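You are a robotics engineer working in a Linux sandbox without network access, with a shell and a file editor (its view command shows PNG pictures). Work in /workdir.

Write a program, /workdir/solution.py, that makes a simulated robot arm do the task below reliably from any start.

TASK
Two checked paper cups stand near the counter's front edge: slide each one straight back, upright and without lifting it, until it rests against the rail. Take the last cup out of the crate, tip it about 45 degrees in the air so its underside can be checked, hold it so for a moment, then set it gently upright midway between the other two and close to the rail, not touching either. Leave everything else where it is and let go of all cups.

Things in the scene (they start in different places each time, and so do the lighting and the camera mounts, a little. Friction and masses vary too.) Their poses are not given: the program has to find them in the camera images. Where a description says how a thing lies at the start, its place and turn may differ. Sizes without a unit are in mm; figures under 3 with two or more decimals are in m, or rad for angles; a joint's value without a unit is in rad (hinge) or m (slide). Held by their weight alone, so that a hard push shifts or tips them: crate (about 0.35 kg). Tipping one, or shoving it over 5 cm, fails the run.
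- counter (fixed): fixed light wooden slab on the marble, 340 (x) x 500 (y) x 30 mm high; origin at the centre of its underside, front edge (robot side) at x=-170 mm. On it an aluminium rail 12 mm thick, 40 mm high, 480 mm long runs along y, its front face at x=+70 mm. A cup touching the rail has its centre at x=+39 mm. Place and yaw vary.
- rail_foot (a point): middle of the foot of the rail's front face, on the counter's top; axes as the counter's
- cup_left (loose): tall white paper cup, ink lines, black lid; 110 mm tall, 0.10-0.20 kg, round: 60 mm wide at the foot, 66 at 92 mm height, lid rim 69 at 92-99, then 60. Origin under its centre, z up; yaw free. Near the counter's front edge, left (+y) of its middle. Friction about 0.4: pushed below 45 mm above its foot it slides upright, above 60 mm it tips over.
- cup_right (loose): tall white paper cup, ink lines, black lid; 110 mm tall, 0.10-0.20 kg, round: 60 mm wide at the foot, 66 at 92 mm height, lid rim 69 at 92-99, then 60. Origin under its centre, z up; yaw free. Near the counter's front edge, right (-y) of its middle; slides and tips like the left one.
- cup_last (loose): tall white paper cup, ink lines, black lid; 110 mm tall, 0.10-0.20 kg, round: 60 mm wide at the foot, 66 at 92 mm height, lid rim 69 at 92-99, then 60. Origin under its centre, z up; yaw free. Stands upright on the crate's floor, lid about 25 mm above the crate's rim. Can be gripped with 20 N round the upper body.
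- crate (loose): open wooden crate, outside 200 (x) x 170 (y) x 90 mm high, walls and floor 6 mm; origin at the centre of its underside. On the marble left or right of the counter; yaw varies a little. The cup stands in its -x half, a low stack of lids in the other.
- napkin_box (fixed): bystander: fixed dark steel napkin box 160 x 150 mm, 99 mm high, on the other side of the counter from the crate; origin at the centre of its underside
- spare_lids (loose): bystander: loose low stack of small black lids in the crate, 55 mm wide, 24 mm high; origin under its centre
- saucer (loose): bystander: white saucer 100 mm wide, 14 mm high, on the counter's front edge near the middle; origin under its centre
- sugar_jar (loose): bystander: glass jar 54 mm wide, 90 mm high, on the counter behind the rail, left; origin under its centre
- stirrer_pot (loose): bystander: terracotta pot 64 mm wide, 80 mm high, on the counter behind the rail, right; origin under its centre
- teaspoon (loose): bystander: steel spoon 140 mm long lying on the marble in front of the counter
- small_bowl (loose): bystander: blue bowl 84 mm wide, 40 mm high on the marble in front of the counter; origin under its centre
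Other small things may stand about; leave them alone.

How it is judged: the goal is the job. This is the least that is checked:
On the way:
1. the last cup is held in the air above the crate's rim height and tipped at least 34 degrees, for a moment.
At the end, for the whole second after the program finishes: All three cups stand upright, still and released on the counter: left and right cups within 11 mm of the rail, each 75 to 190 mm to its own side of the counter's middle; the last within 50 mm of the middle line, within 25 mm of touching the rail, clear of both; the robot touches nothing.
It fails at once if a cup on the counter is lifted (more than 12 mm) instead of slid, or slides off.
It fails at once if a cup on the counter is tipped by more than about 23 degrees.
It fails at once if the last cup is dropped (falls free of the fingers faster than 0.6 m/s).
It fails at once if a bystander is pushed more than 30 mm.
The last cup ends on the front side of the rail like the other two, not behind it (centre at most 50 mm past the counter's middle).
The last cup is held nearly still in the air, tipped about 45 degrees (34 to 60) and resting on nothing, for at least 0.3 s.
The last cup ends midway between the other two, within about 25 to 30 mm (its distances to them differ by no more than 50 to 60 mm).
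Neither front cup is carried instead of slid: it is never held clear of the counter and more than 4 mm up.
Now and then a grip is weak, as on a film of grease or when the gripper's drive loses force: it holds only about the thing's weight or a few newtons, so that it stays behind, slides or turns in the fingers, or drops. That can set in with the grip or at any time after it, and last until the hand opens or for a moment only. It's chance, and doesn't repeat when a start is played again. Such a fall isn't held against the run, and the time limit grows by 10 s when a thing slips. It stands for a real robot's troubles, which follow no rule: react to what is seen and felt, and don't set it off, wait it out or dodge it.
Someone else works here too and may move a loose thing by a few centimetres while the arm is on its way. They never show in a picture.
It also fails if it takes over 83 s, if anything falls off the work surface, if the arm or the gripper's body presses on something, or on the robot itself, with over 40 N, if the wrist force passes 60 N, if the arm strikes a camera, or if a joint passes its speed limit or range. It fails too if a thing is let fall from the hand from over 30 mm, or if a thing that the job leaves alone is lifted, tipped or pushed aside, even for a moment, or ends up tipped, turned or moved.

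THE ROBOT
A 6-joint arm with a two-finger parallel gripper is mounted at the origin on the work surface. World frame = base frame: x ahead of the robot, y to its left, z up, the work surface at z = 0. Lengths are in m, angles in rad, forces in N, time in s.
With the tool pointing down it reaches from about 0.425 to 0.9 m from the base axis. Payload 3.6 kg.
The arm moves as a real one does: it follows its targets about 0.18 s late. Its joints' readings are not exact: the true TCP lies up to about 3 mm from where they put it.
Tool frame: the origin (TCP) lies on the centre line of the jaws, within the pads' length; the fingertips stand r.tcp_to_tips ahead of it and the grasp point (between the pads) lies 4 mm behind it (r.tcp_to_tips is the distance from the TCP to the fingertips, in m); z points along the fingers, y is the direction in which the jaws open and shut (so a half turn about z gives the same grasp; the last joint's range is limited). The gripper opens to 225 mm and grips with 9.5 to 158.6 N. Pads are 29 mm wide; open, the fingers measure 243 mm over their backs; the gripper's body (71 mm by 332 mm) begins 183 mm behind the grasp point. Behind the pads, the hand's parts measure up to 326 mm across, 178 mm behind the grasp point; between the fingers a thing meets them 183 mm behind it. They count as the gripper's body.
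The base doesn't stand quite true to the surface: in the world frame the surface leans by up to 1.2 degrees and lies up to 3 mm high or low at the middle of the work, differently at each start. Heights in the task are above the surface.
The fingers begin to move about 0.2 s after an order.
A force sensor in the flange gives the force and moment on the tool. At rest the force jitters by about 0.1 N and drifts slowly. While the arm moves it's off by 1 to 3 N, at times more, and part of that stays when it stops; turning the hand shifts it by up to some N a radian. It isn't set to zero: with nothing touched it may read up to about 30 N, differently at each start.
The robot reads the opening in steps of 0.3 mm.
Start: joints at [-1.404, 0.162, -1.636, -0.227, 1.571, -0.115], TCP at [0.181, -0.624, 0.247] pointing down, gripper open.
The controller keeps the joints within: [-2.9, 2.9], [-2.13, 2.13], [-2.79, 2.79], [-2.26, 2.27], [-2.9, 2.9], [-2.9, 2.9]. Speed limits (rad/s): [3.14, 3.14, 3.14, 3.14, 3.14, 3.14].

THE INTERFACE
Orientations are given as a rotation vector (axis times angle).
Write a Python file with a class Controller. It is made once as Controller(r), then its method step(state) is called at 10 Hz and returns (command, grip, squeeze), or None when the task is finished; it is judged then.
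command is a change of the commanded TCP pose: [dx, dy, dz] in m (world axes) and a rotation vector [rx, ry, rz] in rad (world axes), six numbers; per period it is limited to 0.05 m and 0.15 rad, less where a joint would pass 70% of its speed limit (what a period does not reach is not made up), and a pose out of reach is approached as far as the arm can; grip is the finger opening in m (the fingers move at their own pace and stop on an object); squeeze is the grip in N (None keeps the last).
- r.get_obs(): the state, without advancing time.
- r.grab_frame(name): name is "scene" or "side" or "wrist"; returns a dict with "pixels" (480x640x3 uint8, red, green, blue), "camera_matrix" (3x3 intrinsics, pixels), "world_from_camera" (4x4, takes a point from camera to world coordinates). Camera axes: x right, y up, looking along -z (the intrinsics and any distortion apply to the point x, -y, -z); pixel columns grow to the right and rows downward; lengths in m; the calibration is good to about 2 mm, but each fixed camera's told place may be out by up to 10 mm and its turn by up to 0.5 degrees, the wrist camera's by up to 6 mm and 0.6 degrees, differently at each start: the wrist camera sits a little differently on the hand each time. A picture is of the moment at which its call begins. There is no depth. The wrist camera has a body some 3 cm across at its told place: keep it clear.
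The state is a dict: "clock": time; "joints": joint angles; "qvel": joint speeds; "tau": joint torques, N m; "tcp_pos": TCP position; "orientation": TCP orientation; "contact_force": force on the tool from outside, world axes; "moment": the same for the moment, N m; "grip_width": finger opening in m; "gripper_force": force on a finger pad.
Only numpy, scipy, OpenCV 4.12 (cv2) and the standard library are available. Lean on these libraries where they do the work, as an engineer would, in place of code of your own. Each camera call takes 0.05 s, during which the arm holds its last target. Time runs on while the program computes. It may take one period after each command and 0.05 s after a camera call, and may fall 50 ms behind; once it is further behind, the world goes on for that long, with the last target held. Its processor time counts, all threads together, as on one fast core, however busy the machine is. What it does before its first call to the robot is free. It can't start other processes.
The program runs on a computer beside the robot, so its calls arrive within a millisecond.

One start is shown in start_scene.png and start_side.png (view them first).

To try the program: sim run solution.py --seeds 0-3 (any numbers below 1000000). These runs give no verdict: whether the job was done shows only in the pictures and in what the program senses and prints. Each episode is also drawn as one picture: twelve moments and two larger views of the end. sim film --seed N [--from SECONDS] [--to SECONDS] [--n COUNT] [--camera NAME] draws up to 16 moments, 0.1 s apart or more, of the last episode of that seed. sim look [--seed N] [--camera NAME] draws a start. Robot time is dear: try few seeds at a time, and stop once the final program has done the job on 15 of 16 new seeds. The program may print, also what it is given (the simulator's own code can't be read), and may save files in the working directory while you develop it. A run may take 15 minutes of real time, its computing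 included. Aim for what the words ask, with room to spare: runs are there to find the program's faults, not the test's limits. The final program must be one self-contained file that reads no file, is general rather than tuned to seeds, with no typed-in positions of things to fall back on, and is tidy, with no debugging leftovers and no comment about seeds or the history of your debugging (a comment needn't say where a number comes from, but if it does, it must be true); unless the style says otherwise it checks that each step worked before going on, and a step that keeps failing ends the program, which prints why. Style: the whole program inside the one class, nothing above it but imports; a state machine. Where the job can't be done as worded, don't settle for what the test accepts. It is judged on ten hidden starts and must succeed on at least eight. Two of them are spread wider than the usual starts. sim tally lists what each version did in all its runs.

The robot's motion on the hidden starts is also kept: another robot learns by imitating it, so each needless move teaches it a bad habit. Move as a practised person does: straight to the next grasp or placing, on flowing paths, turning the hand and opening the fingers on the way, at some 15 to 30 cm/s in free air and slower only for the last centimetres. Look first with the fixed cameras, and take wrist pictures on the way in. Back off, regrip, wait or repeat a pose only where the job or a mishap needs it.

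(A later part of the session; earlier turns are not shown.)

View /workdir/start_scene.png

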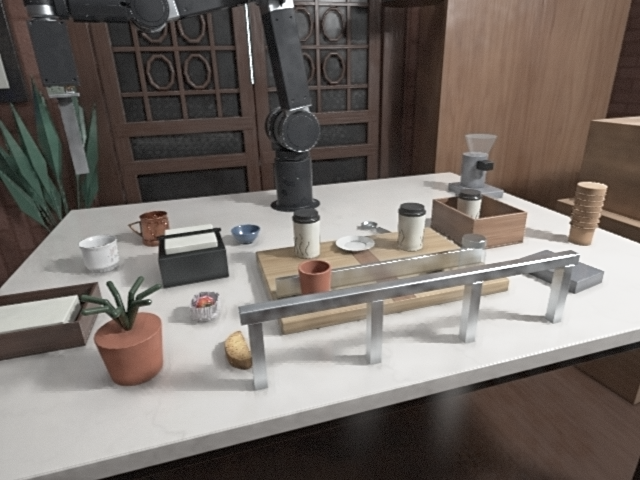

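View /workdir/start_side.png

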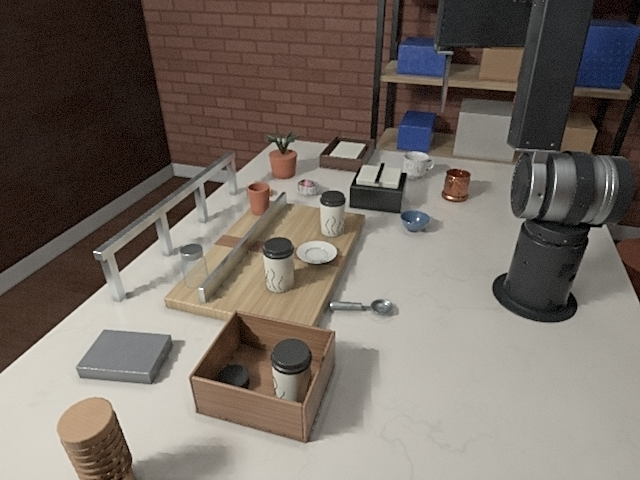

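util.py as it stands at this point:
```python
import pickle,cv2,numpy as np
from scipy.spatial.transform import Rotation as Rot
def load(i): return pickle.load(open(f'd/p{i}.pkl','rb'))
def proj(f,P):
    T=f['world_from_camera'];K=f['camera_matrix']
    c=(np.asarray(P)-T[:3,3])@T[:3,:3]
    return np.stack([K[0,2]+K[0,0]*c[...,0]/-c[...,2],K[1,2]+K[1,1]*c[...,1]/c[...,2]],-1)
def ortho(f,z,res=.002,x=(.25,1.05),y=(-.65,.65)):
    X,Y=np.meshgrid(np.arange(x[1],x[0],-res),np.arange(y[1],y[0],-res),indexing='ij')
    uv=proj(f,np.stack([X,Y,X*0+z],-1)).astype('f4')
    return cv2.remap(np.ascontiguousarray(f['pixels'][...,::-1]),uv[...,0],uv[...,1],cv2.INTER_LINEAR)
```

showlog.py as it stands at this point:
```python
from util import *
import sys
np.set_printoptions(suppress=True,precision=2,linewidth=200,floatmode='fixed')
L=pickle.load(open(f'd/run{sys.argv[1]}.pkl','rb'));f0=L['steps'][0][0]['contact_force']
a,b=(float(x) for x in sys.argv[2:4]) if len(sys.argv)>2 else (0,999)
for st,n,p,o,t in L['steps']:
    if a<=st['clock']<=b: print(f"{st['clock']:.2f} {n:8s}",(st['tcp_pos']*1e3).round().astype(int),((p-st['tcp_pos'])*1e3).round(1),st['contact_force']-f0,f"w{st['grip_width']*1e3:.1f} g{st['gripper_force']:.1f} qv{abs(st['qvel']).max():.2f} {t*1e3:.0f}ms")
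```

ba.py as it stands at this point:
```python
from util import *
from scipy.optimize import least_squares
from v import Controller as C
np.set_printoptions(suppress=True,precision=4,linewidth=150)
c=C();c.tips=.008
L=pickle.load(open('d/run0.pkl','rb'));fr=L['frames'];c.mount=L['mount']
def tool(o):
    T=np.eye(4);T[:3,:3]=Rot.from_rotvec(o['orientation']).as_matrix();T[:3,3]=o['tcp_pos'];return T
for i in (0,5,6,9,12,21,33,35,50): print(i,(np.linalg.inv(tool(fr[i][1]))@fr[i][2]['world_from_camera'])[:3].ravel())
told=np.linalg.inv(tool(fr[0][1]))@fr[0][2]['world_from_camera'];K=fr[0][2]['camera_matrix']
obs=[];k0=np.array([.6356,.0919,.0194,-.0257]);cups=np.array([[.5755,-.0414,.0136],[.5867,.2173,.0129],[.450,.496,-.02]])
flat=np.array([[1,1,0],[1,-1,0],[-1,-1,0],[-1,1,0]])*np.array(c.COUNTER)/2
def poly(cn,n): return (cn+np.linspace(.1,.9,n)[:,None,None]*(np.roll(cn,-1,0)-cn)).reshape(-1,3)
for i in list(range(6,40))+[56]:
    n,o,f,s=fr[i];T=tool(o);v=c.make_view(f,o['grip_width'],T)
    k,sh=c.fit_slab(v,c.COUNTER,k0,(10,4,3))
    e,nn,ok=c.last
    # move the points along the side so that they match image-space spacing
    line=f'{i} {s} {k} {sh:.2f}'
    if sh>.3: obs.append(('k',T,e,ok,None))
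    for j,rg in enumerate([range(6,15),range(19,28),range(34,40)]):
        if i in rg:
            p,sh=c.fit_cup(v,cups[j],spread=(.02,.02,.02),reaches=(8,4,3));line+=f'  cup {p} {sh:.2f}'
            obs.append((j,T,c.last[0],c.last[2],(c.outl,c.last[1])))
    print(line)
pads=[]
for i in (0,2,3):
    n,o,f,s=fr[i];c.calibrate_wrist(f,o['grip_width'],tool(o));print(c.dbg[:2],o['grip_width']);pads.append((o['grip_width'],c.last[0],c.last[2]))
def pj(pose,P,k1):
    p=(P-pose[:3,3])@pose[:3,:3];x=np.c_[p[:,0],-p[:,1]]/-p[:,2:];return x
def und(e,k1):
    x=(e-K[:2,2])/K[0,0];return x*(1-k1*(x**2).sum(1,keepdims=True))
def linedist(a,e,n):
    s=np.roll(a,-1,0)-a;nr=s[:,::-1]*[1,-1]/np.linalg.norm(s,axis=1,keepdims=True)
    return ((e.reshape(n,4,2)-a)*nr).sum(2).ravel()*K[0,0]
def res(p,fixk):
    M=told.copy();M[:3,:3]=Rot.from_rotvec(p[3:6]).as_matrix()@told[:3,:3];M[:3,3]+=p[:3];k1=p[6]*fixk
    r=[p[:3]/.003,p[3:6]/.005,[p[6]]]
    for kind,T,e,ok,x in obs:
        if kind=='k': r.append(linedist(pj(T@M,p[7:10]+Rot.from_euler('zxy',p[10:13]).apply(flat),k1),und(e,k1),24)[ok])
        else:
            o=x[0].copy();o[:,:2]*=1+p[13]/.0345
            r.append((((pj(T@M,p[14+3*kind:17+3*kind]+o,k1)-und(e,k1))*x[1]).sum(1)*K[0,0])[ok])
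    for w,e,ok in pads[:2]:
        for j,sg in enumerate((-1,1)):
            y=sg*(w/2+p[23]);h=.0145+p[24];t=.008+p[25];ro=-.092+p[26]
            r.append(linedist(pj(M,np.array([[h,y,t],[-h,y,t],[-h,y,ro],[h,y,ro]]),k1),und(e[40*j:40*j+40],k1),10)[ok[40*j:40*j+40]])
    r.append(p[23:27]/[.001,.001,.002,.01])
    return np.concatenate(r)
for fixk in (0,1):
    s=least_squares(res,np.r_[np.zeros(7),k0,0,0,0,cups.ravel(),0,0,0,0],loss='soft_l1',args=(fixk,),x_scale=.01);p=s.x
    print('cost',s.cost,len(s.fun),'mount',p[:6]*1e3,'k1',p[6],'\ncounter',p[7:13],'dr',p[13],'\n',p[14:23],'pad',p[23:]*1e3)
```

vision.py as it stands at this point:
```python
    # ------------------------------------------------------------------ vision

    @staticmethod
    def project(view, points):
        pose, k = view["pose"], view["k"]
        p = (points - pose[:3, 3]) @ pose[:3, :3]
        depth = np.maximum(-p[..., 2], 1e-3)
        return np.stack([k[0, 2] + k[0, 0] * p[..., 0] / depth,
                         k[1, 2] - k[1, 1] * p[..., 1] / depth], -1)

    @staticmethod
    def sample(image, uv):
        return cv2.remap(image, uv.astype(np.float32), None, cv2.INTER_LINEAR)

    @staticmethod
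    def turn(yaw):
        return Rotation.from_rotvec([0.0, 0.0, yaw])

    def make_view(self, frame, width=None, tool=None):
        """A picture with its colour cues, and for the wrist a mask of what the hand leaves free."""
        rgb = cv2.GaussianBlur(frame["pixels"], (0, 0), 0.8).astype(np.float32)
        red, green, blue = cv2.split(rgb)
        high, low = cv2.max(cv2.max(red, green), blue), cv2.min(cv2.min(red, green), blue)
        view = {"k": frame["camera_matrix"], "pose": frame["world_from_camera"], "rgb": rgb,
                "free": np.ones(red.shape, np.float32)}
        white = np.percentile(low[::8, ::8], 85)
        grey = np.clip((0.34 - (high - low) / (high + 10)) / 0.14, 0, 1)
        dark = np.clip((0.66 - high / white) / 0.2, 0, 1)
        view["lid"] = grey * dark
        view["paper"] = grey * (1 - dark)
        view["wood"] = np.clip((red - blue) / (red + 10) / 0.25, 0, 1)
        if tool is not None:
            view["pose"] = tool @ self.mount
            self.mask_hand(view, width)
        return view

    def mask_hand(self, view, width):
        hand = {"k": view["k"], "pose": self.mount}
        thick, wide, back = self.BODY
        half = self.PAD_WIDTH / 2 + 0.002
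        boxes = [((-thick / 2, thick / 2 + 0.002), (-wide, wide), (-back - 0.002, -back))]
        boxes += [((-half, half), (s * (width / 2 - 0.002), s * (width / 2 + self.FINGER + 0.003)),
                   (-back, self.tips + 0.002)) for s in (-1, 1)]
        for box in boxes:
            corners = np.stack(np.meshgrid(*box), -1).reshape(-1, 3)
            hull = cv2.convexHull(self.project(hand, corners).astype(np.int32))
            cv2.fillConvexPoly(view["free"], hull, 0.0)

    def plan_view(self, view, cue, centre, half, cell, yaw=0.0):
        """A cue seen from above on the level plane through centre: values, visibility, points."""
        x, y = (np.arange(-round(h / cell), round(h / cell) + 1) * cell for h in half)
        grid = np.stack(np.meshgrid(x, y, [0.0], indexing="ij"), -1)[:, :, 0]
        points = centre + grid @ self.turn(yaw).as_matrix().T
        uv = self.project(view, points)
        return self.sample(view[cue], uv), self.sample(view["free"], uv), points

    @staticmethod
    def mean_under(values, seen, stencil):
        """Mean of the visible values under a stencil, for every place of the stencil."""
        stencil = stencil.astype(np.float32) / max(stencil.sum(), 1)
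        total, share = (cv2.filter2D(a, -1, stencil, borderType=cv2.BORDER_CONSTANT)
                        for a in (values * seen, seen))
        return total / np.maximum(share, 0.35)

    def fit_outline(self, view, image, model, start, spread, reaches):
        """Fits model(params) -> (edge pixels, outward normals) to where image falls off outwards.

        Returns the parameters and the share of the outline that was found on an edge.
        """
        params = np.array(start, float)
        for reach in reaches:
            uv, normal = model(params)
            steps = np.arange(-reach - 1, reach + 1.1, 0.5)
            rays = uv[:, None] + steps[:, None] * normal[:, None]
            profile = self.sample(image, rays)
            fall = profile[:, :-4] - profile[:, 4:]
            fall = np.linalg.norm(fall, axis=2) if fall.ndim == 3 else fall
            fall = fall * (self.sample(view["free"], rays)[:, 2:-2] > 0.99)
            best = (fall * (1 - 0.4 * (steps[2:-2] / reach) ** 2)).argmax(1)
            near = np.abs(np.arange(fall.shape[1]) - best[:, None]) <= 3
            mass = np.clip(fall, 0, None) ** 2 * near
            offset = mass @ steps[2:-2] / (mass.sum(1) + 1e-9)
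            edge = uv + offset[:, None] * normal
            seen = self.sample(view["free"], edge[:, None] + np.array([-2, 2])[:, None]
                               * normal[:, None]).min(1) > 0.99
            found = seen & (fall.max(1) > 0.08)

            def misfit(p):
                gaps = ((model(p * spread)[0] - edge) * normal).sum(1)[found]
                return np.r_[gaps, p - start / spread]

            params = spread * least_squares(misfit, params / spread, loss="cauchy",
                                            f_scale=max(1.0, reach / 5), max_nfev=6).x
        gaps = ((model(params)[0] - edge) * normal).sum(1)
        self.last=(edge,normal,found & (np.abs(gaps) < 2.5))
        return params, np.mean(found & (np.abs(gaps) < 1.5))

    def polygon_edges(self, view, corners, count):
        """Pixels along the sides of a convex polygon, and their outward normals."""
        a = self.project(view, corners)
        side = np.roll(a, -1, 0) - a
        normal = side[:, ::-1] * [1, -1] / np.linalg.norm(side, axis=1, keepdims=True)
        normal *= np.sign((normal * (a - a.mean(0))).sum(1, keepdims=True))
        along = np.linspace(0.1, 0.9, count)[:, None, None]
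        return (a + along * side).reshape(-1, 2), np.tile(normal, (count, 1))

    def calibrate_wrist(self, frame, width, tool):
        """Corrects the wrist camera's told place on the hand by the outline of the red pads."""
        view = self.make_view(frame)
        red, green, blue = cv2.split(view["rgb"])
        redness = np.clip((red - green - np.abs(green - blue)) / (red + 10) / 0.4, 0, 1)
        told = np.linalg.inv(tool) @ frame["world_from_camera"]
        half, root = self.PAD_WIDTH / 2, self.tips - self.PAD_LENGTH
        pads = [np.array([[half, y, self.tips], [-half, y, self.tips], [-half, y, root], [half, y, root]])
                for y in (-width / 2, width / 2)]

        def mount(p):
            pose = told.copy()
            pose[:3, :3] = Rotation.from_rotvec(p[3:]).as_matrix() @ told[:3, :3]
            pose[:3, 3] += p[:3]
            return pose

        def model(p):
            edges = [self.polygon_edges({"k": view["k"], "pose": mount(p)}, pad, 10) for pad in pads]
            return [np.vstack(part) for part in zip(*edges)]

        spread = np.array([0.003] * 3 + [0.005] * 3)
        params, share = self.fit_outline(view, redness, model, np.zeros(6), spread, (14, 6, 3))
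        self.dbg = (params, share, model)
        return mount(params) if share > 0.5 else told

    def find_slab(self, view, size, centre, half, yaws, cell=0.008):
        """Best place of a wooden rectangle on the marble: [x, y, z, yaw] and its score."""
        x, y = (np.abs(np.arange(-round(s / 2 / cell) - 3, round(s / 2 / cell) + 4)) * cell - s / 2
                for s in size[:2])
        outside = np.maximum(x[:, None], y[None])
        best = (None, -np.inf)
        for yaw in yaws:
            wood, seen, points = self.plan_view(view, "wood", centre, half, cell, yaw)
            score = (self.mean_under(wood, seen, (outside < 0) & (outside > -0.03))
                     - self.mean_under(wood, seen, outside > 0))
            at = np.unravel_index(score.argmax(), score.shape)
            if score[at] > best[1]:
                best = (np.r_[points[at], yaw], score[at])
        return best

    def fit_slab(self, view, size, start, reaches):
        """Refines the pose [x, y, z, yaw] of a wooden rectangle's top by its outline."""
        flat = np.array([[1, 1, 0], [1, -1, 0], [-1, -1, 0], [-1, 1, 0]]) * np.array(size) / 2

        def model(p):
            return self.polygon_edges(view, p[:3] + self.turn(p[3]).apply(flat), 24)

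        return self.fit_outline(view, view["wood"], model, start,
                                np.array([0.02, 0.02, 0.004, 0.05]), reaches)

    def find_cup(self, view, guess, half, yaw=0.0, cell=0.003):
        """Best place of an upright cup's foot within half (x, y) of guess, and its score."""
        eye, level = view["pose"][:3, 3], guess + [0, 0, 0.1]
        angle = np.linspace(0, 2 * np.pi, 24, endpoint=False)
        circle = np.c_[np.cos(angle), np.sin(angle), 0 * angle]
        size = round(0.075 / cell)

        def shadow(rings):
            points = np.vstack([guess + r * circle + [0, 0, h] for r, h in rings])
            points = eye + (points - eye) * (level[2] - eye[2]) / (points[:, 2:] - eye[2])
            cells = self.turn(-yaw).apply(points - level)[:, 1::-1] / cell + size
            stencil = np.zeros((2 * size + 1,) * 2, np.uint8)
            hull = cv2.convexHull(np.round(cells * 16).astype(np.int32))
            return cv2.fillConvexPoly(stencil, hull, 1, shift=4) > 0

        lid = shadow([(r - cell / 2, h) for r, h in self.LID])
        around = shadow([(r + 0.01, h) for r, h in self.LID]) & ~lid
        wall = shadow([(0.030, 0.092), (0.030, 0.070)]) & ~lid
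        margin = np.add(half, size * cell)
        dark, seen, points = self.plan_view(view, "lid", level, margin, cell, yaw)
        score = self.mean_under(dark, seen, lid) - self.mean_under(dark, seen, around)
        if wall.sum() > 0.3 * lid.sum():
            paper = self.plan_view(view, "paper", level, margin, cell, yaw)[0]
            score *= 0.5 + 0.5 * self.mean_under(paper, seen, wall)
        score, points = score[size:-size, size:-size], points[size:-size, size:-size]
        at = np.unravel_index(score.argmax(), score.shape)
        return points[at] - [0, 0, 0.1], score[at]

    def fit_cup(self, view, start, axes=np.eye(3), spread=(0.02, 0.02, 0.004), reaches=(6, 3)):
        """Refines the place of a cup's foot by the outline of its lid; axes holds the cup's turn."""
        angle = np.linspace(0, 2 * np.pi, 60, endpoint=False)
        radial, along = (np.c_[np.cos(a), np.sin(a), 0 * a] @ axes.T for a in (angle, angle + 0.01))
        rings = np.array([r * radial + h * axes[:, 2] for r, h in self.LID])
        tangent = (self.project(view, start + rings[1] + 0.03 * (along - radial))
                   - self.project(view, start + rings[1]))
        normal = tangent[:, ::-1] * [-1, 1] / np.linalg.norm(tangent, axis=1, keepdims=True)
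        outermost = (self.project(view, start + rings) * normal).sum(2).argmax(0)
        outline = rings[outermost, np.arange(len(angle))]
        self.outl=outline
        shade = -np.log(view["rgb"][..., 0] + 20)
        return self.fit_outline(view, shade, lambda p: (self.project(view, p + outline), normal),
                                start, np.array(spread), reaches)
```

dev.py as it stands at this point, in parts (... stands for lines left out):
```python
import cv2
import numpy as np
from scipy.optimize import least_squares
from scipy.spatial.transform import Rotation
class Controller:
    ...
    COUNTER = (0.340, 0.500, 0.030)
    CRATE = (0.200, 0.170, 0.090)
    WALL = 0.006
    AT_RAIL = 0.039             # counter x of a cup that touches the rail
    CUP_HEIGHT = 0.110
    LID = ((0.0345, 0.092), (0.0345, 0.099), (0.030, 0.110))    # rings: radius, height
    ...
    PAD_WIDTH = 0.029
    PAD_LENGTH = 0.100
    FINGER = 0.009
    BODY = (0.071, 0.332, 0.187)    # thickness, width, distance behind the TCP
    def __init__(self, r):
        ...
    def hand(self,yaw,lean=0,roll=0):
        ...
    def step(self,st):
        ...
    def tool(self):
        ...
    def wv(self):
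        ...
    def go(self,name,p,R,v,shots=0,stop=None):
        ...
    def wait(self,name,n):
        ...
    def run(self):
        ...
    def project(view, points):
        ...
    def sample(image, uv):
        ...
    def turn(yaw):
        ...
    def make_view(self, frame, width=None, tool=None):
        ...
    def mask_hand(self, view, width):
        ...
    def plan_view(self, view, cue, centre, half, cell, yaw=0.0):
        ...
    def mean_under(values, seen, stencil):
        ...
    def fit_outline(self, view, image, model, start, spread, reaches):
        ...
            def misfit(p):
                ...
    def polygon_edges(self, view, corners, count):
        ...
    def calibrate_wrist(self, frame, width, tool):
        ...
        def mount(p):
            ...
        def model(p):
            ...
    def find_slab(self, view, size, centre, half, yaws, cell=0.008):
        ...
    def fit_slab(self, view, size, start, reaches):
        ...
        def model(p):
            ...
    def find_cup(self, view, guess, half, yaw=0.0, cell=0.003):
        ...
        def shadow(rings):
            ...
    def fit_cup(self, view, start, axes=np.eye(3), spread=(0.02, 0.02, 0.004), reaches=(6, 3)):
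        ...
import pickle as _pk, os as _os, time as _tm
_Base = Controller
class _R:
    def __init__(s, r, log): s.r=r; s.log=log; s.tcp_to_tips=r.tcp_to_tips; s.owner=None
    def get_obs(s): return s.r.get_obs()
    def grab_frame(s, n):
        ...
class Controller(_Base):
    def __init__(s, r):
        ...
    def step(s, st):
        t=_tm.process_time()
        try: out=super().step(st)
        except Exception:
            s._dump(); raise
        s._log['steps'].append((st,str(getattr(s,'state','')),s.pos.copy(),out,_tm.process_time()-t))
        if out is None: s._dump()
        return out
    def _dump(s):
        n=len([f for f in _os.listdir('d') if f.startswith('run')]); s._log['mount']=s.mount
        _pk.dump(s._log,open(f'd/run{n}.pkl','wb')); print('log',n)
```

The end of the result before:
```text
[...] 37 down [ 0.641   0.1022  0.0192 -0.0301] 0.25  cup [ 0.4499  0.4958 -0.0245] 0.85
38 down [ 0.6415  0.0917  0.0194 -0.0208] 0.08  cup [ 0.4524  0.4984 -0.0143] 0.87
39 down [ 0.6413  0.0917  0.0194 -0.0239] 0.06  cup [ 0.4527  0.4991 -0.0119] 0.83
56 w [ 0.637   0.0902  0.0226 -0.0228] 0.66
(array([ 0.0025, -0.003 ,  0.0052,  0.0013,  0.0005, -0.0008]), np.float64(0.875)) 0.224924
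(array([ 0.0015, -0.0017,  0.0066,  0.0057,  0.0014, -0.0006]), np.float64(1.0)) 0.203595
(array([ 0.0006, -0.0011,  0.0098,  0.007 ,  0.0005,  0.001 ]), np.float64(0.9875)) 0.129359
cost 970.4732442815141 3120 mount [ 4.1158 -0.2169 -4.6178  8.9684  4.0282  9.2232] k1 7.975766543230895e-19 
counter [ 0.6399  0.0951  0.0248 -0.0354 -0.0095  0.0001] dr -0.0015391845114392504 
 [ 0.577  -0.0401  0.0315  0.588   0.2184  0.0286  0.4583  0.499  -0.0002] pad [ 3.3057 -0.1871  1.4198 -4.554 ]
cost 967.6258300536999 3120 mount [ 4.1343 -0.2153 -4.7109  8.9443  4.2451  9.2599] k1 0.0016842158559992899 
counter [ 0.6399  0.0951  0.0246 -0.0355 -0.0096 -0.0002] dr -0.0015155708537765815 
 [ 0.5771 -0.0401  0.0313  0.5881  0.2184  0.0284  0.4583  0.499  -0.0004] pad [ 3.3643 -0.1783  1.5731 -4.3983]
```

```bash
cd /workdir; cat > ba2.py <<'E'
exec(open('ba.py').read().split('obs=[]')[0].replace("for i in (0,5","for i in () and (0,5"))
src=open('ba.py').read();exec(src[src.index('def pj'):src.index('def res')])
pads=[]
def add(k,o,f):
    c.calibrate_wrist(f,o['grip_width']+.003,tool(o));print(k,c.dbg[0]*1e3,c.dbg[1],o['grip_width']);pads.append((k,o['grip_width'],c.last[0],c.last[2]))
for i in (0,35,56,36,9,22): add(12,fr[i][1],fr[i][2])
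for i in range(12):
    st,F=load(i);add(i,st,F['wrist'])
def res(p):
    r=[]
    for k in range(13): q=p[4+6*k:10+6*k];r+=[q[:3]/.003,q[3:]/.005]
    for k,w,e,ok in pads:
        q=p[4+6*k:10+6*k];M=told.copy();M[:3,:3]=Rot.from_rotvec(q[3:6]).as_matrix()@told[:3,:3];M[:3,3]+=q[:3]
        for j,sg in enumerate((-1,1)):
            y=sg*(w/2+p[0]);h=.0145+p[1];t=.008+p[2];ro=-.092+p[3]
            r.append(linedist(pj(M,np.array([[h,y,t],[-h,y,t],[-h,y,ro],[h,y,ro]]),0),und(e[40*j:40*j+40],0),10)[ok[40*j:40*j+40]])
    return np.concatenate(r)
s=least_squares(res,np.zeros(4+78),loss='soft_l1',x_scale=.01);print(s.cost,len(s.fun),s.x[:4]*1e3);print(s.x[4:].reshape(-1,6)*1e3)
E
python3 ba2.py
```

```text
12 [ 3.6288 -3.1298  2.7069  1.5123  0.5979 -0.5283] 0.8 0.224924
12 [ 2.8343 -2.8207  6.5786 -1.0649 -1.3085  2.1612] 0.725 0.09002500000000001
12 [ 3.9382 -0.5725  5.1919 -6.4995  0.8257 35.5302] 0.8625 0.09002500000000001
12 [ 2.9722 -2.8408  6.9134 -2.223  -2.3916  3.2189] 0.75 0.09002500000000001
12 [ 0.1842 -1.0934 10.0703  3.6573 -1.7978  3.5295] 0.6875 0.03601
12 [ 0.0795 -1.3639 11.2031  2.1302 -2.      2.8983] 0.7125 0.03601
0 [ 2.6615 -1.0202  6.2589  0.0016 -0.2191  6.7188] 0.8375 0.224924
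1 [ 1.4513  3.8294  5.4383 -0.9187  1.5658  5.8815] 0.75 0.224924
2 [-2.0272 -0.3317  0.0433 -0.37   -0.0744  6.3356] 0.85 0.224924
3 [-0.9401 -0.0687  7.3172  0.2767  0.3496  2.9701] 0.7125 0.224924
4 [ 3.8071 -2.1184  4.1194  0.7755 -1.3453 -2.9139] 0.7125 0.224924
5 [-4.8439 -1.9236  2.7769  1.0146 -1.1467  0.3333] 0.75 0.224924
6 [ 0.6961 -1.4899  9.1928  0.82   -0.5779  6.1787] 0.65 0.224924
7 [-0.215  -1.3122  6.5832 -9.923   0.7069  5.9764] 0.875 0.224924
8 [ 0.5221 -0.1299  6.1793 -3.5959  1.2113 -2.9328] 0.85 0.224924
9 [ 2.1388  3.5969  1.3754 -1.2587  1.4702  5.4077] 0.8 0.224924
10 [ 3.6011 -2.6954  2.574   3.2325  0.5348 -0.5904] 0.7875 0.224924
11 [-1.1269 -3.2467  6.1277  0.0019 -2.244   1.263 ] 0.7625 0.224924
269.52297565264035 1468 [ 2.4428 -0.2153  2.0109 -3.3892]
[[ 2.9341 -1.8551  1.5569 -2.7     1.343   6.4332]
 [ 1.9921  3.9505  0.5917 -0.0547  2.1865  5.9431]
 [-1.5257 -0.3481 -4.6559 -0.0668  0.5863  6.1741]
 [-0.594  -0.0018  2.3776  0.5517  2.1805  3.8123]
 [ 4.6623 -1.519  -0.7282  3.5844 -1.9381 -2.5219]
 [-4.0437 -1.2556 -2.106   4.0954 -1.7132  0.7166]
 [ 0.9993 -1.3982  4.5027  1.5756 -0.1893  7.55  ]
 [ 0.5008  1.6343  1.5891  1.8379  0.5311  7.8622]
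 [ 1.1976  1.8888  1.3139  4.6427  1.4762 -1.746 ]
 [ 2.724   3.0336 -3.3739 -3.13    1.9543  5.321 ]
 [ 4.3863 -1.6769 -2.229   7.5758  0.1725 -0.0363]
 [-0.2115 -2.2378  1.3977  4.4315 -3.1903  1.7373]
 [ 5.4945 -1.7438 -1.326   5.0484 -4.6668  2.7983]]
```

```bash
cd /workdir; cat > head.py <<'E'
import cv2
import numpy as np
from scipy.optimize import least_squares
from scipy.spatial.transform import Rotation


class Controller:
    """Slides two cups back to the rail, then shows a third and sets it between them.

    A state machine: each state is a method that aims the hand and names the next state.
    The side camera gives the layout; the wrist camera refines each place on the way in.
    A cup's place is that of the centre of its foot. Lengths are in m.
    """

    UP = np.array([0.0, 0.0, 1.0])
    RIGHT, LEFT, LAST = range(3)

    # Things
    COUNTER = (0.340, 0.500, 0.030)
    CRATE = (0.200, 0.170, 0.090)
    WALL = 0.006
    AT_RAIL = 0.039                 # counter x of a cup that touches the rail
    CUP_HEIGHT = 0.110
    LID = ((0.0333, 0.093), (0.0333, 0.099), (0.029, 0.110))    # outline as seen: radius, height

    # Hand
    PAD_WIDTH = 0.029
    PAD_LENGTH = 0.103
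    PAD_SETBACK = 0.0024            # the red face is seen this far outside the opening
    FINGER = 0.009
    BODY = (0.071, 0.332, 0.187)    # thickness, width, distance behind the TCP

    # Pushing: the fingers form a fork that leans back, so that only its tips meet the cup
    FORK = 0.036
    FORK_LEAN = 0.15
    FORK_HEIGHT = 0.028
    FORK_REACH = 0.040              # from the TCP to the centre of the cup in the fork

    # Carrying
    OPENING = 0.092
    GRASP_HEIGHT = 0.045
    SQUEEZE, FIRM = 20.0, 35.0
    TILT = np.radians(46)
    RAIL_GAP = 0.011

    # Motion
    FAST, NEAR, CREEP = 0.28, 0.16, 0.010
    ACCELERATION = 0.6
    LEVER = 0.2                     # a turn of 1 rad counts as this much travel

E
cat > main.py <<'E'
    def __init__(self, r):
        self.r = r
        self.tips = r.tcp_to_tips
        self.state, self.since, self.leg = "survey", 0.0, 0
        self.obs = self.pos = self.rot = self.aim = self.tare = None
        self.velocity = np.zeros(6)
        self.period = 0.1
        self.grip, self.squeeze = self.FORK, self.SQUEEZE
        self.mount = self.counter = self.crate = None
        self.cups = [None] * 3
        self.stops = {}             # where each front cup was felt to meet the rail
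        self.job = None             # the cup being worked on
        self.exit = []              # legs that lead the hand clear before the next approach
        self.looked = self.seen = -np.inf
        self.grasp = None           # hand's turn and height above the cup's foot
        self.held = None            # cup's foot in the tool frame
        self.spot = None            # where the held cup is put back after a slip
        self.slid = 0.0
        self.shown = False
        self.failures = {}

    def step(self, state):
        self.obs, self.aim, self.period = state, None, 0.1
        if self.pos is None:
            self.pos, self.rot = state["tcp_pos"].copy(), Rotation.from_rotvec(state["orientation"])
        previous = None
        while self.state not in (previous, "done"):
            previous = self.state
            getattr(self, self.state)()
        if self.state == "done":
            return None
        return self.advance(), self.grip, self.squeeze

    def enter(self, state):
        self.state, self.since, self.leg = state, self.obs["clock"], 0
        self.tare = self.obs["contact_force"]

    def retry(self, why, state):
        """Goes on with state, unless the same thing has gone wrong too often."""
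        self.failures[why] = self.failures.get(why, 0) + 1
        giving_up = self.failures[why] > 3
        print(f"{self.obs['clock']:.1f} s: {why}" + ("; giving up" if giving_up else ""))
        self.enter("done" if giving_up else state)

    @property
    def elapsed(self):
        return self.obs["clock"] - self.since

    @property
    def force(self):
        return self.obs["contact_force"] - self.tare

    # ------------------------------------------------------------------ states: planning

    def survey(self):
        """Finds the counter and the three cups with the side camera."""
        if self.mount is None:
            self.mount = self.calibrate_wrist(self.r.grab_frame("wrist"), self.obs["grip_width"],
                                              self.tool_pose(self.obs))
        view = self.make_view(self.r.grab_frame("side"))
        self.counter, score = self.find_slab(view, self.COUNTER, np.array([0.65, 0, self.COUNTER[2]]),
                                             (0.45, 0.6), np.radians(np.arange(-21, 22, 3)))
        front = [self.find_cup(view, self.on_counter(-0.06, side * 0.145), (0.11, 0.1), self.yaw)
                 for side in (-1, 1)]
        floor = self.WALL - self.COUNTER[2]
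        beside = [self.find_cup(view, self.on_counter(-0.12, side * 0.44, floor), (0.19, 0.15), self.yaw)
                  for side in (-1, 1)]
        last = max(beside, key=lambda cup: cup[1] + self.plan_view(
            view, "wood", cup[0] + 0.06 * self.UP, (0.1, 0.08), 0.01)[0].mean())
        self.cups, scores = map(list, zip(*front, last))
        if min(score, *scores) < 0.25:
            self.retry("the counter or a cup is not to be seen", "pause")
        else:
            self.enter("choose")

    def pause(self):
        if self.elapsed > 0.3:
            self.enter("survey")

    def choose(self):
        """Picks the first part of the job that is still undone."""
        undone = [i for i in (self.RIGHT, self.LEFT)
                  if i not in self.stops or (self.stops[i] - self.cups[i]) @ self.back > 0.006]
        if undone:
            self.job = undone[0]
            self.enter("reach_fork")
        elif not (self.shown and self.in_place(self.cups[self.LAST])):
            self.job, self.grasp = self.LAST, (self.hand(self.yaw), self.GRASP_HEIGHT)
            self.enter("reach_grasp")
        else:
            print(f"{self.obs['clock']:.1f} s: all three cups stand at the rail")
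            self.enter("done")
        self.seen = -np.inf

    # ------------------------------------------------------------------ states: sliding

    def reach_fork(self):
        """Brings the fork down behind a front cup, watching the cup on the way."""
        moved = self.track()
        cup, turn = self.cups[self.job], self.hand(self.yaw, self.FORK_LEAN)
        if self.leg >= len(self.exit):
            self.grip = self.FORK
        route = self.exit + [(cup - 0.075 * self.back + 0.165 * self.UP, turn, self.FAST, 0.05),
                             (cup - 0.068 * self.back + self.FORK_HEIGHT * self.UP, turn, 0.2, 0.014)]
        self.descend(route, moved, "push")

    def push(self):
        """Slides the cup back to just short of the rail."""
        if self.elapsed == 0:
            self.lane = np.clip(abs(self.in_counter(self.cups[self.job])[1]), 0.095, 0.17)
            self.lane *= 1 if self.job == self.LEFT else -1
        if self.follow([(self.fork_at(-0.005), self.hand(self.yaw, self.FORK_LEAN), 0.13, 0.001)]):
            self.enter("feel_rail")
        elif np.linalg.norm(self.force) > 10:
            self.back_out("the cup is blocked on its way to the rail")

    def feel_rail(self):
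        """Creeps on until the cup is felt to rest against the rail."""
        arrived = self.follow([(self.fork_at(0.014), self.rot, self.CREEP, 0.0)])
        if self.obs["gripper_force"] > 1.8 or self.force @ self.back < -6:
            self.stops[self.job] = (self.obs["tcp_pos"] + self.FORK_REACH * self.back
                                    - self.FORK_HEIGHT * self.UP)
            self.cups[self.job] = self.stops[self.job]
            self.enter("leave_cup")
        elif arrived:
            self.cups[self.job] = self.fork_at(self.FORK_REACH) - self.FORK_HEIGHT * self.UP
            self.back_out("the cup did not meet the rail")

    def leave_cup(self):
        """Draws the fork back and checks that the cup stays at the rail."""
        clear = self.stops[self.job] - 0.085 * self.back + 0.05 * self.UP
        self.follow([(clear, self.rot, self.NEAR, 0.0)])
        if self.elapsed > 0.35:
            self.locate(self.look(), self.job)
            self.exit = [(clear + 0.04 * self.UP, self.rot, self.FAST, 0.04)]
            if (self.stops[self.job] - self.cups[self.job]) @ self.back > 0.006:
                self.retry("the cup did not stay at the rail", "choose")
            else:
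                self.enter("choose")

    # ------------------------------------------------------------------ states: carrying

    def reach_grasp(self):
        """Brings the open fingers down round the last cup, watching it on the way."""
        moved = self.track()
        cup, (turn, height) = self.cups[self.LAST], self.grasp
        if self.leg >= len(self.exit):
            self.grip, self.squeeze = self.OPENING, self.SQUEEZE
        above = np.r_[cup[:2], max(cup[2], self.counter[2]) + 0.175]
        route = self.exit + [(above, turn, self.FAST, 0.035),
                             (cup + 0.125 * self.UP, turn, self.NEAR, 0.015),
                             (cup + height * self.UP, turn, self.NEAR, 0.001)]
        self.descend(route, moved, "close", hover=len(self.exit))

    def close(self):
        """Grips the cup and notes how it sits in the hand."""
        self.grip = 0.04
        width = self.obs["grip_width"]
        if 0.06 < width < 0.073 and (self.obs["gripper_force"] > 0.5 * self.squeeze or self.elapsed > 0.8):
            tool = self.tool_pose(self.obs)
            self.held = (self.cups[self.LAST] - tool[:3, 3]) @ tool[:3, :3] * [1, 0, 1]
            self.slid, self.spot = 0.0, None
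            self.enter("lift")
        elif self.elapsed > 1.2:
            self.grip = self.OPENING
            self.back_out("the fingers did not close on the cup")

    def lift(self):
        """Raises the cup until its foot is clear of the crate's rim."""
        if self.slipping():
            return
        source = self.cups[self.LAST]
        height = source[2] + 0.06 if self.shown and not self.in_crate(source) else self.rim + 0.045
        if self.follow([self.foot_at(np.r_[source[:2], height], self.grasp[0], 0.2, 0.025)]):
            self.enter("lower" if self.shown else "tip")

    def tip(self):
        """Carries the cup over the counter, tipping it sideways so that it lies on one pad."""
        if not self.slipping() and self.follow([self.show_leg()]):
            self.enter("show")

    def show(self):
        """Holds the tipped cup still."""
        if self.slipping():
            return
        self.follow([self.show_leg()])
        if self.elapsed > 0.95:
            self.shown = self.tool_pose(self.obs)[2, 2] > -np.cos(self.TILT - 0.1)
            self.enter("lower")

    def lower(self):
        """Rights the cup and brings it down to just above its place."""
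        if self.slipping():
            return
        if self.spot is None:
            place, turn = self.midway(), self.hand(self.yaw)
            route = [self.foot_at(place - 0.02 * self.back + 0.055 * self.UP, turn, 0.22, 0.02)]
        else:
            place, turn, route = self.spot, self.grasp[0], []
        if self.follow(route + [self.foot_at(place + 0.007 * self.UP, turn, 0.1, 0.001)]):
            self.cups[self.LAST] = place
            self.enter("set_down")
        elif np.linalg.norm(self.force) > 15:
            self.halt()
            self.retry("the cup met something on its way down", "lift")

    def set_down(self):
        """Creeps down until the cup is felt to stand."""
        goal = self.foot_at(self.cups[self.LAST] - 0.012 * self.UP, self.rot, 1.5 * self.CREEP, 0.0)
        if self.follow([goal]) or self.force[2] > 4.5:
            self.halt()
            self.enter("release")

    def release(self):
        self.grip = self.OPENING
        if self.obs["grip_width"] > 0.078 or self.elapsed > 1.5:
            self.exit = []
            self.enter("withdraw" if self.shown and self.spot is None else "choose")

    def withdraw(self):
        """Lifts the hand clear and checks all three cups."""
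        if self.follow([(self.cups[self.LAST] + 0.165 * self.UP, self.rot, 0.2, 0.0)]):
            view = self.look()
            found = [self.locate(view, i) for i in range(3)]
            if not found[self.LAST]:
                self.retry("the last cup does not stand where it was put", "search")
            elif not self.in_place(self.cups[self.LAST]):
                self.retry("the last cup stands off its place", "choose")
            else:
                self.enter("choose")

    def search(self):
        self.enter("done")

    # ------------------------------------------------------------------ watching and reacting

    def descend(self, route, moved, then, hover=None):
        """Follows an approach, but goes below its hover leg only with the cup in sight."""
        hover = len(self.exit)
        low = self.obs["tcp_pos"][2] < self.cups[self.job][2] + self.CUP_HEIGHT + 0.015
        if self.seen < self.since:
            if self.follow(route[:hover] + [route[hover][:3] + (0.0,)]):
                self.exit = []
                self.retry("the cup is not to be seen from the wrist", "choose")
        elif self.leg > hover and np.linalg.norm(self.force) > 14:
            self.back_out("the fingers met something on the way down")
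        elif self.leg > hover and low and moved > 0.012:
            self.back_out("the cup has moved")
        elif self.follow(route):
            self.enter(then)

    def back_out(self, why):
        """Draws the hand up, clear of the cups, and starts the step again."""
        self.halt()
        away = 0.03 * self.back * (self.job != self.LAST)
        top = np.r_[self.pos[:2], self.counter[2] + 0.165]
        self.exit = [(self.pos - away, self.rot, 0.1, 0.01), (top - away, self.rot, self.NEAR, 0.02)]
        self.retry(why, "choose")

    def track(self):
        """Now and then refreshes the place of the cup ahead; returns how far it has moved."""
        before = self.cups[self.job]
        offset = self.obs["tcp_pos"] - before
        if self.obs["clock"] < self.looked + 0.4 or np.linalg.norm(offset[:2]) > 0.2 or offset[2] < 0.07:
            return 0.0
        view = self.look()
        if not self.locate(view, self.job):
            return 0.0
        self.seen = self.obs["clock"]
        if offset[2] > 0.13 and self.job != self.LAST:
            pose, share = self.fit_slab(view, self.COUNTER, self.counter, (25, 8, 3))
            if share > 0.45:
                self.counter = pose
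        elif offset[2] > 0.13 and self.in_crate(before):
            self.plan_grasp(view)
        return np.linalg.norm((self.cups[self.job] - before)[:2])

    def locate(self, view, index):
        """Updates a standing cup's place from a wrist picture; returns whether it was seen."""
        guess, score = self.find_cup(view, self.cups[index], (0.07, 0.07))
        place, share = self.fit_cup(view, guess)
        if score < 0.4 or share < 0.45:
            return False
        self.cups[index] = place
        return True

    def plan_grasp(self, view):
        """Turns the jaws so that both fingers pass the crate's walls, or else grips above them."""
        cup = self.cups[self.LAST]
        rim = cup + 0.045 * self.back + (self.CRATE[2] - self.WALL) * self.UP
        rough, _ = self.find_slab(view, self.CRATE, rim, (0.2, 0.18),
                                  self.yaw + np.radians(np.arange(-24, 25, 4)), 0.005)
        crate, share = self.fit_slab(view, self.CRATE, rough, (8, 3))
        if share < 0.45:
            return
        self.crate = crate
        x, y = self.PAD_WIDTH / 2, self.OPENING / 2 + self.FINGER
        fingers = np.array([[x, y, 0], [x, -y, 0], [-x, y, 0], [-x, -y, 0]])
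        centre = self.turn(-crate[3]).apply(cup - crate[:3])
        for angle in sorted(np.radians(np.arange(-90, 91, 10)), key=abs):
            reach = np.abs(centre + self.turn(angle).apply(fingers))[:, :2]
            if np.all(reach < np.array(self.CRATE[:2]) / 2 - self.WALL - 0.002):
                self.grasp = (self.hand(crate[3] + angle), self.GRASP_HEIGHT)
                return
        self.grasp = (self.hand(crate[3]), self.CRATE[2] - self.WALL + self.tips + 0.002)

    def slipping(self):
        """Watches the held cup and reacts if it slips; returns whether the state has changed."""
        state = self.state
        if self.obs["grip_width"] < 0.055:
            self.retry("the cup has dropped from the fingers", "search")
            return True
        if self.obs["clock"] >= self.looked + 0.4:
            view = self.look()
            tool = view["tool"]
            axes = tool[:3, :3] * [1, -1, -1]
            tries = [self.fit_cup(view, tool[:3, 3] + tool[:3, :3] @ (self.held + [0, 0, d]), axes) for d in (0,)]
            place, share = tries[0]
            held = (place - tool[:3, 3]) @ tool[:3, :3]
            self.note = (held, share)
            if share > 0.4:
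                self.held = held
        return self.state != state

    # ------------------------------------------------------------------ places

    @property
    def yaw(self):
        return self.counter[3]

    @property
    def back(self):
        return np.array([np.cos(self.yaw), np.sin(self.yaw), 0.0])

    @property
    def rim(self):
        """Height of the crate's rim."""
        level = self.counter[2] - self.COUNTER[2] + self.CRATE[2]
        return level if self.crate is None else max(level, self.crate[2])

    def on_counter(self, x, y, z=0.0):
        return self.counter[:3] + self.turn(self.yaw).apply([x, y, z])

    def in_counter(self, point):
        return self.turn(-self.yaw).apply(point - self.counter[:3])

    def in_crate(self, point):
        return abs(self.in_counter(point)[1]) > self.COUNTER[1] / 2

    def midway(self):
        """The last cup's place: between the other two, a small gap from the rail."""
        middle = (self.cups[self.RIGHT] + self.cups[self.LEFT]) / 2
        rail = (self.stops[self.RIGHT] + self.stops[self.LEFT]) / 2
        return middle + ((rail - middle) @ self.back - self.RAIL_GAP) * self.back

    def in_place(self, cup):
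        x, y, _ = self.turn(-self.yaw).apply(cup - self.midway())
        return -0.009 < x < self.RAIL_GAP + 0.005 and abs(y) < 0.015

    def fork_at(self, past):
        """Where the TCP is when the pushed cup has gone the given distance past the rail."""
        point = self.on_counter(self.AT_RAIL + past - self.FORK_REACH, self.lane)
        return np.r_[point[:2], self.cups[self.job][2] + self.FORK_HEIGHT]

    def foot_at(self, point, turn, speed, blend):
        """The leg that brings the held cup's foot to a point."""
        return point - turn.apply(self.held), turn, speed, blend

    def show_leg(self):
        side = np.sign(self.in_counter(self.cups[self.LAST])[1])
        foot = np.r_[self.on_counter(-0.07, side * 0.11)[:2], self.rim + 0.045]
        return self.foot_at(foot, self.hand(self.yaw, roll=side * self.TILT), 0.25, 0.0)

    # ------------------------------------------------------------------ motion

    @staticmethod
    def turn(yaw):
        return Rotation.from_rotvec([0.0, 0.0, yaw])

    @staticmethod
    def hand(yaw, lean=0.0, roll=0.0):
        """The hand pointing down with its jaws across yaw; lean points it ahead, roll to the left."""
        return Rotation.from_euler("ZYX", [yaw, -lean, np.pi + roll])

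    @staticmethod
    def tool_pose(obs):
        pose = np.eye(4)
        pose[:3, :3], pose[:3, 3] = Rotation.from_rotvec(obs["orientation"]).as_matrix(), obs["tcp_pos"]
        return pose

    def follow(self, route):
        """Aims along legs of (point, turn, speed, blend); returns whether the last is reached.

        Within blend of a leg's end the hand swings on to the next leg without stopping.
        """
        while True:
            point, turn, speed, blend = route[self.leg]
            error = np.r_[point - self.pos, self.LEVER * (turn * self.rot.inv()).as_rotvec()]
            reached = np.linalg.norm(error) <= blend + 0.0005
            if not reached or self.leg == len(route) - 1:
                self.aim = (error, speed, blend)
                return reached
            self.leg += 1

    def halt(self):
        """Takes back the part of the command that the arm has not yet carried out."""
        self.velocity[:] = 0
        self.aim = None
        self.recall = self.obs["tcp_pos"] - self.pos
        self.pos = self.obs["tcp_pos"].copy()

    def advance(self):
        """The next change of the commanded pose, limited in speed and acceleration."""
        wanted, change = np.zeros(6), self.ACCELERATION * self.period
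        if self.aim is not None:
            error, speed, blend = self.aim
            distance = np.linalg.norm(error) + 1e-9
            braking = np.sqrt(1.4 * self.ACCELERATION * max(distance - 0.3 * blend, 0) + change ** 2 / 4)
            wanted = error / distance * min(speed, braking - change / 2, distance / self.period)
        gain = wanted - self.velocity
        self.velocity += gain * min(1.0, change / (np.linalg.norm(gain) + 1e-9))
        move = self.velocity * self.period
        shift, twist = move[:3], move[3:] / self.LEVER
        self.pos, self.rot = self.pos + shift, Rotation.from_rotvec(twist) * self.rot
        shift, self.recall = shift + self.recall, np.zeros(3)
        return np.r_[shift, twist]

E
python3 - <<'E'
import re
m=open('main.py').read()
m=m.replace("        self.period = 0.1\n        self.grip","        self.recall = np.zeros(3)\n        self.period = 0.1\n        self.grip")
m=m.replace('''            self.cups[self.job] = self.stops[self.job]
''','''            self.cups[self.job] = self.stops[self.job]
            self.halt()
''')
open('main.py','w').write(m)
v=open('vision.py').read()
v=v.replace('''    @staticmethod
    def turn(yaw):
        return Rotation.from_rotvec([0.0, 0.0, yaw])

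''','''    def look(self):
        """Takes a wrist picture."""
        self.looked = self.obs["clock"]
        self.period = 0.15
        obs = self.r.get_obs()
        return self.make_view(self.r.grab_frame("wrist"), obs["grip_width"], self.tool_pose(obs))

''')
v=v.replace('''view["pose"] = tool @ self.mount''','''view["pose"], view["tool"] = tool @ self.mount, tool''')
v=v.replace('''        view["wood"] = np.clip((red - blue) / (red + 10) / 0.25, 0, 1)
''','''        view["warmth"] = (red - blue) / (red + 10)
        view["wood"] = np.clip(view["warmth"] / 0.25, 0, 1)
        view["shade"] = (1.5 * blue - 2.5 * red) / white
''')
v=v.replace('self.fit_outline(view, view["wood"]','self.fit_outline(view, view["warmth"]')
v=v.replace('''        shade = -np.log(view["rgb"][..., 0] + 20)\n''','').replace("fit_outline(view, shade,",'fit_outline(view, view["shade"],')
v=v.replace('''        half, root = self.PAD_WIDTH / 2, self.tips - self.PAD_LENGTH
        pads = [np.array([[half, y, self.tips], [-half, y, self.tips], [-half, y, root], [half, y, root]])
                for y in (-width / 2, width / 2)]''','''        half, tip, root = self.PAD_WIDTH / 2, self.tips + 0.001, self.tips - self.PAD_LENGTH
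        pads = [np.array([[half, y, tip], [-half, y, tip], [-half, y, root], [half, y, root]])
                for y in np.array([-1, 1]) * (width / 2 + self.PAD_SETBACK)]''')
v=v.replace("            fall = np.linalg.norm(fall, axis=2) if fall.ndim == 3 else fall\n","").replace("> 0.08)","> 0.05)")
v=v.replace("spread=(0.02, 0.02, 0.004)","spread=(0.02, 0.02, 0.008)")
open('vision.py','w').write(v)
w=open('wrap.txt').read()
w=w.replace("    def _dump","""    def locate(s,v,i):
        ok=super().locate(v,i); s._log.setdefault('loc',[]).append((s.obs['clock'],s.state,i,ok,s.cups[i].copy(),s.counter.copy(),s.crate)); return ok
    def _dump""").replace("s._log['mount']=s.mount","s._log['mount']=s.mount; s._log['stops']=s.stops")
w=w.replace("        if out is None: s._dump()","        if getattr(s,'note',None) is not None: s._log.setdefault('held',[]).append((st['clock'],s.state,s.note)); s.note=None\n        if out is None: s._dump()")
open('wrap.txt','w').write(w)
E
cat > notes.py <<'E'
from util import *
import sys
np.set_printoptions(suppress=True,precision=1,linewidth=200,floatmode='fixed')
for a in sys.argv[1:]:
    L=pickle.load(open(f'd/run{a}.pkl','rb'));print('== run',a,{k:v*1e3 for k,v in L['stops'].items()})
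    for t,s,i,ok,c,k,cr in L.get('loc',[]): print(f'{t:5.1f} {s:11s}',i,ok,c*1e3,'counter',k*1e3,'' if cr is None else cr*1e3)
    for t,s,n in L.get('held',[]): print(f'{t:5.1f} {s:8s}',n[0]*1e3,*[round(float(x),2) for x in n[1:]])
E
cat head.py main.py vision.py wrap.txt > dev.py; sim run dev.py --seeds 11; python3 notes.py 1; python3 showlog.py 1
```

```text
seed 11: ran (2.47 s, 0.32 s of it while the program computed)
  peaks (forces smoothed over 0.04 s; joint_speed as a share of its limit): {'wrist_N': 0.42, 'joint_speed': 0.0}
  printed:
    0.0 s: the counter or a cup is not to be seen
    0.4 s: the counter or a cup is not to be seen
    0.7 s: the counter or a cup is not to be seen
    1.1 s: the counter or a cup is not to be seen; giving up
    log 1
seed 11 drawn, picture: /workdir/pics/film_25_11.png
1 run
== run 1 {}
0.00 pause    [ 181 -624  246] [0.00 0.00 0.00] [0.00 0.00 0.00] w224.9 g0.0 qv0.00 320ms
0.28 pause    [ 181 -624  246] [ 0.00  0.00 -0.00] [0.11 0.07 0.21] w224.9 g0.0 qv0.00 0ms
0.38 pause    [ 181 -624  246] [ 0.10  0.00 -0.00] [0.12 0.19 0.26] w224.9 g0.0 qv0.00 254ms
0.62 pause    [ 181 -624  246] [ 0.00  0.00 -0.00] [0.23 0.14 0.37] w198.1 g0.0 qv0.00 0ms
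0.72 pause    [ 181 -624  246] [ 0.00 -0.00 -0.00] [0.33 0.09 0.18] w184.5 g0.0 qv0.00 255ms
0.95 pause    [ 181 -624  246] [ 0.00  0.00 -0.00] [ 0.34 -0.14  0.46] w153.2 g0.0 qv0.00 0ms
1.05 done     [ 181 -624  246] [ 0.00  0.00 -0.00] [ 0.33 -0.17  0.21] w139.6 g0.0 qv0.00 232ms
```

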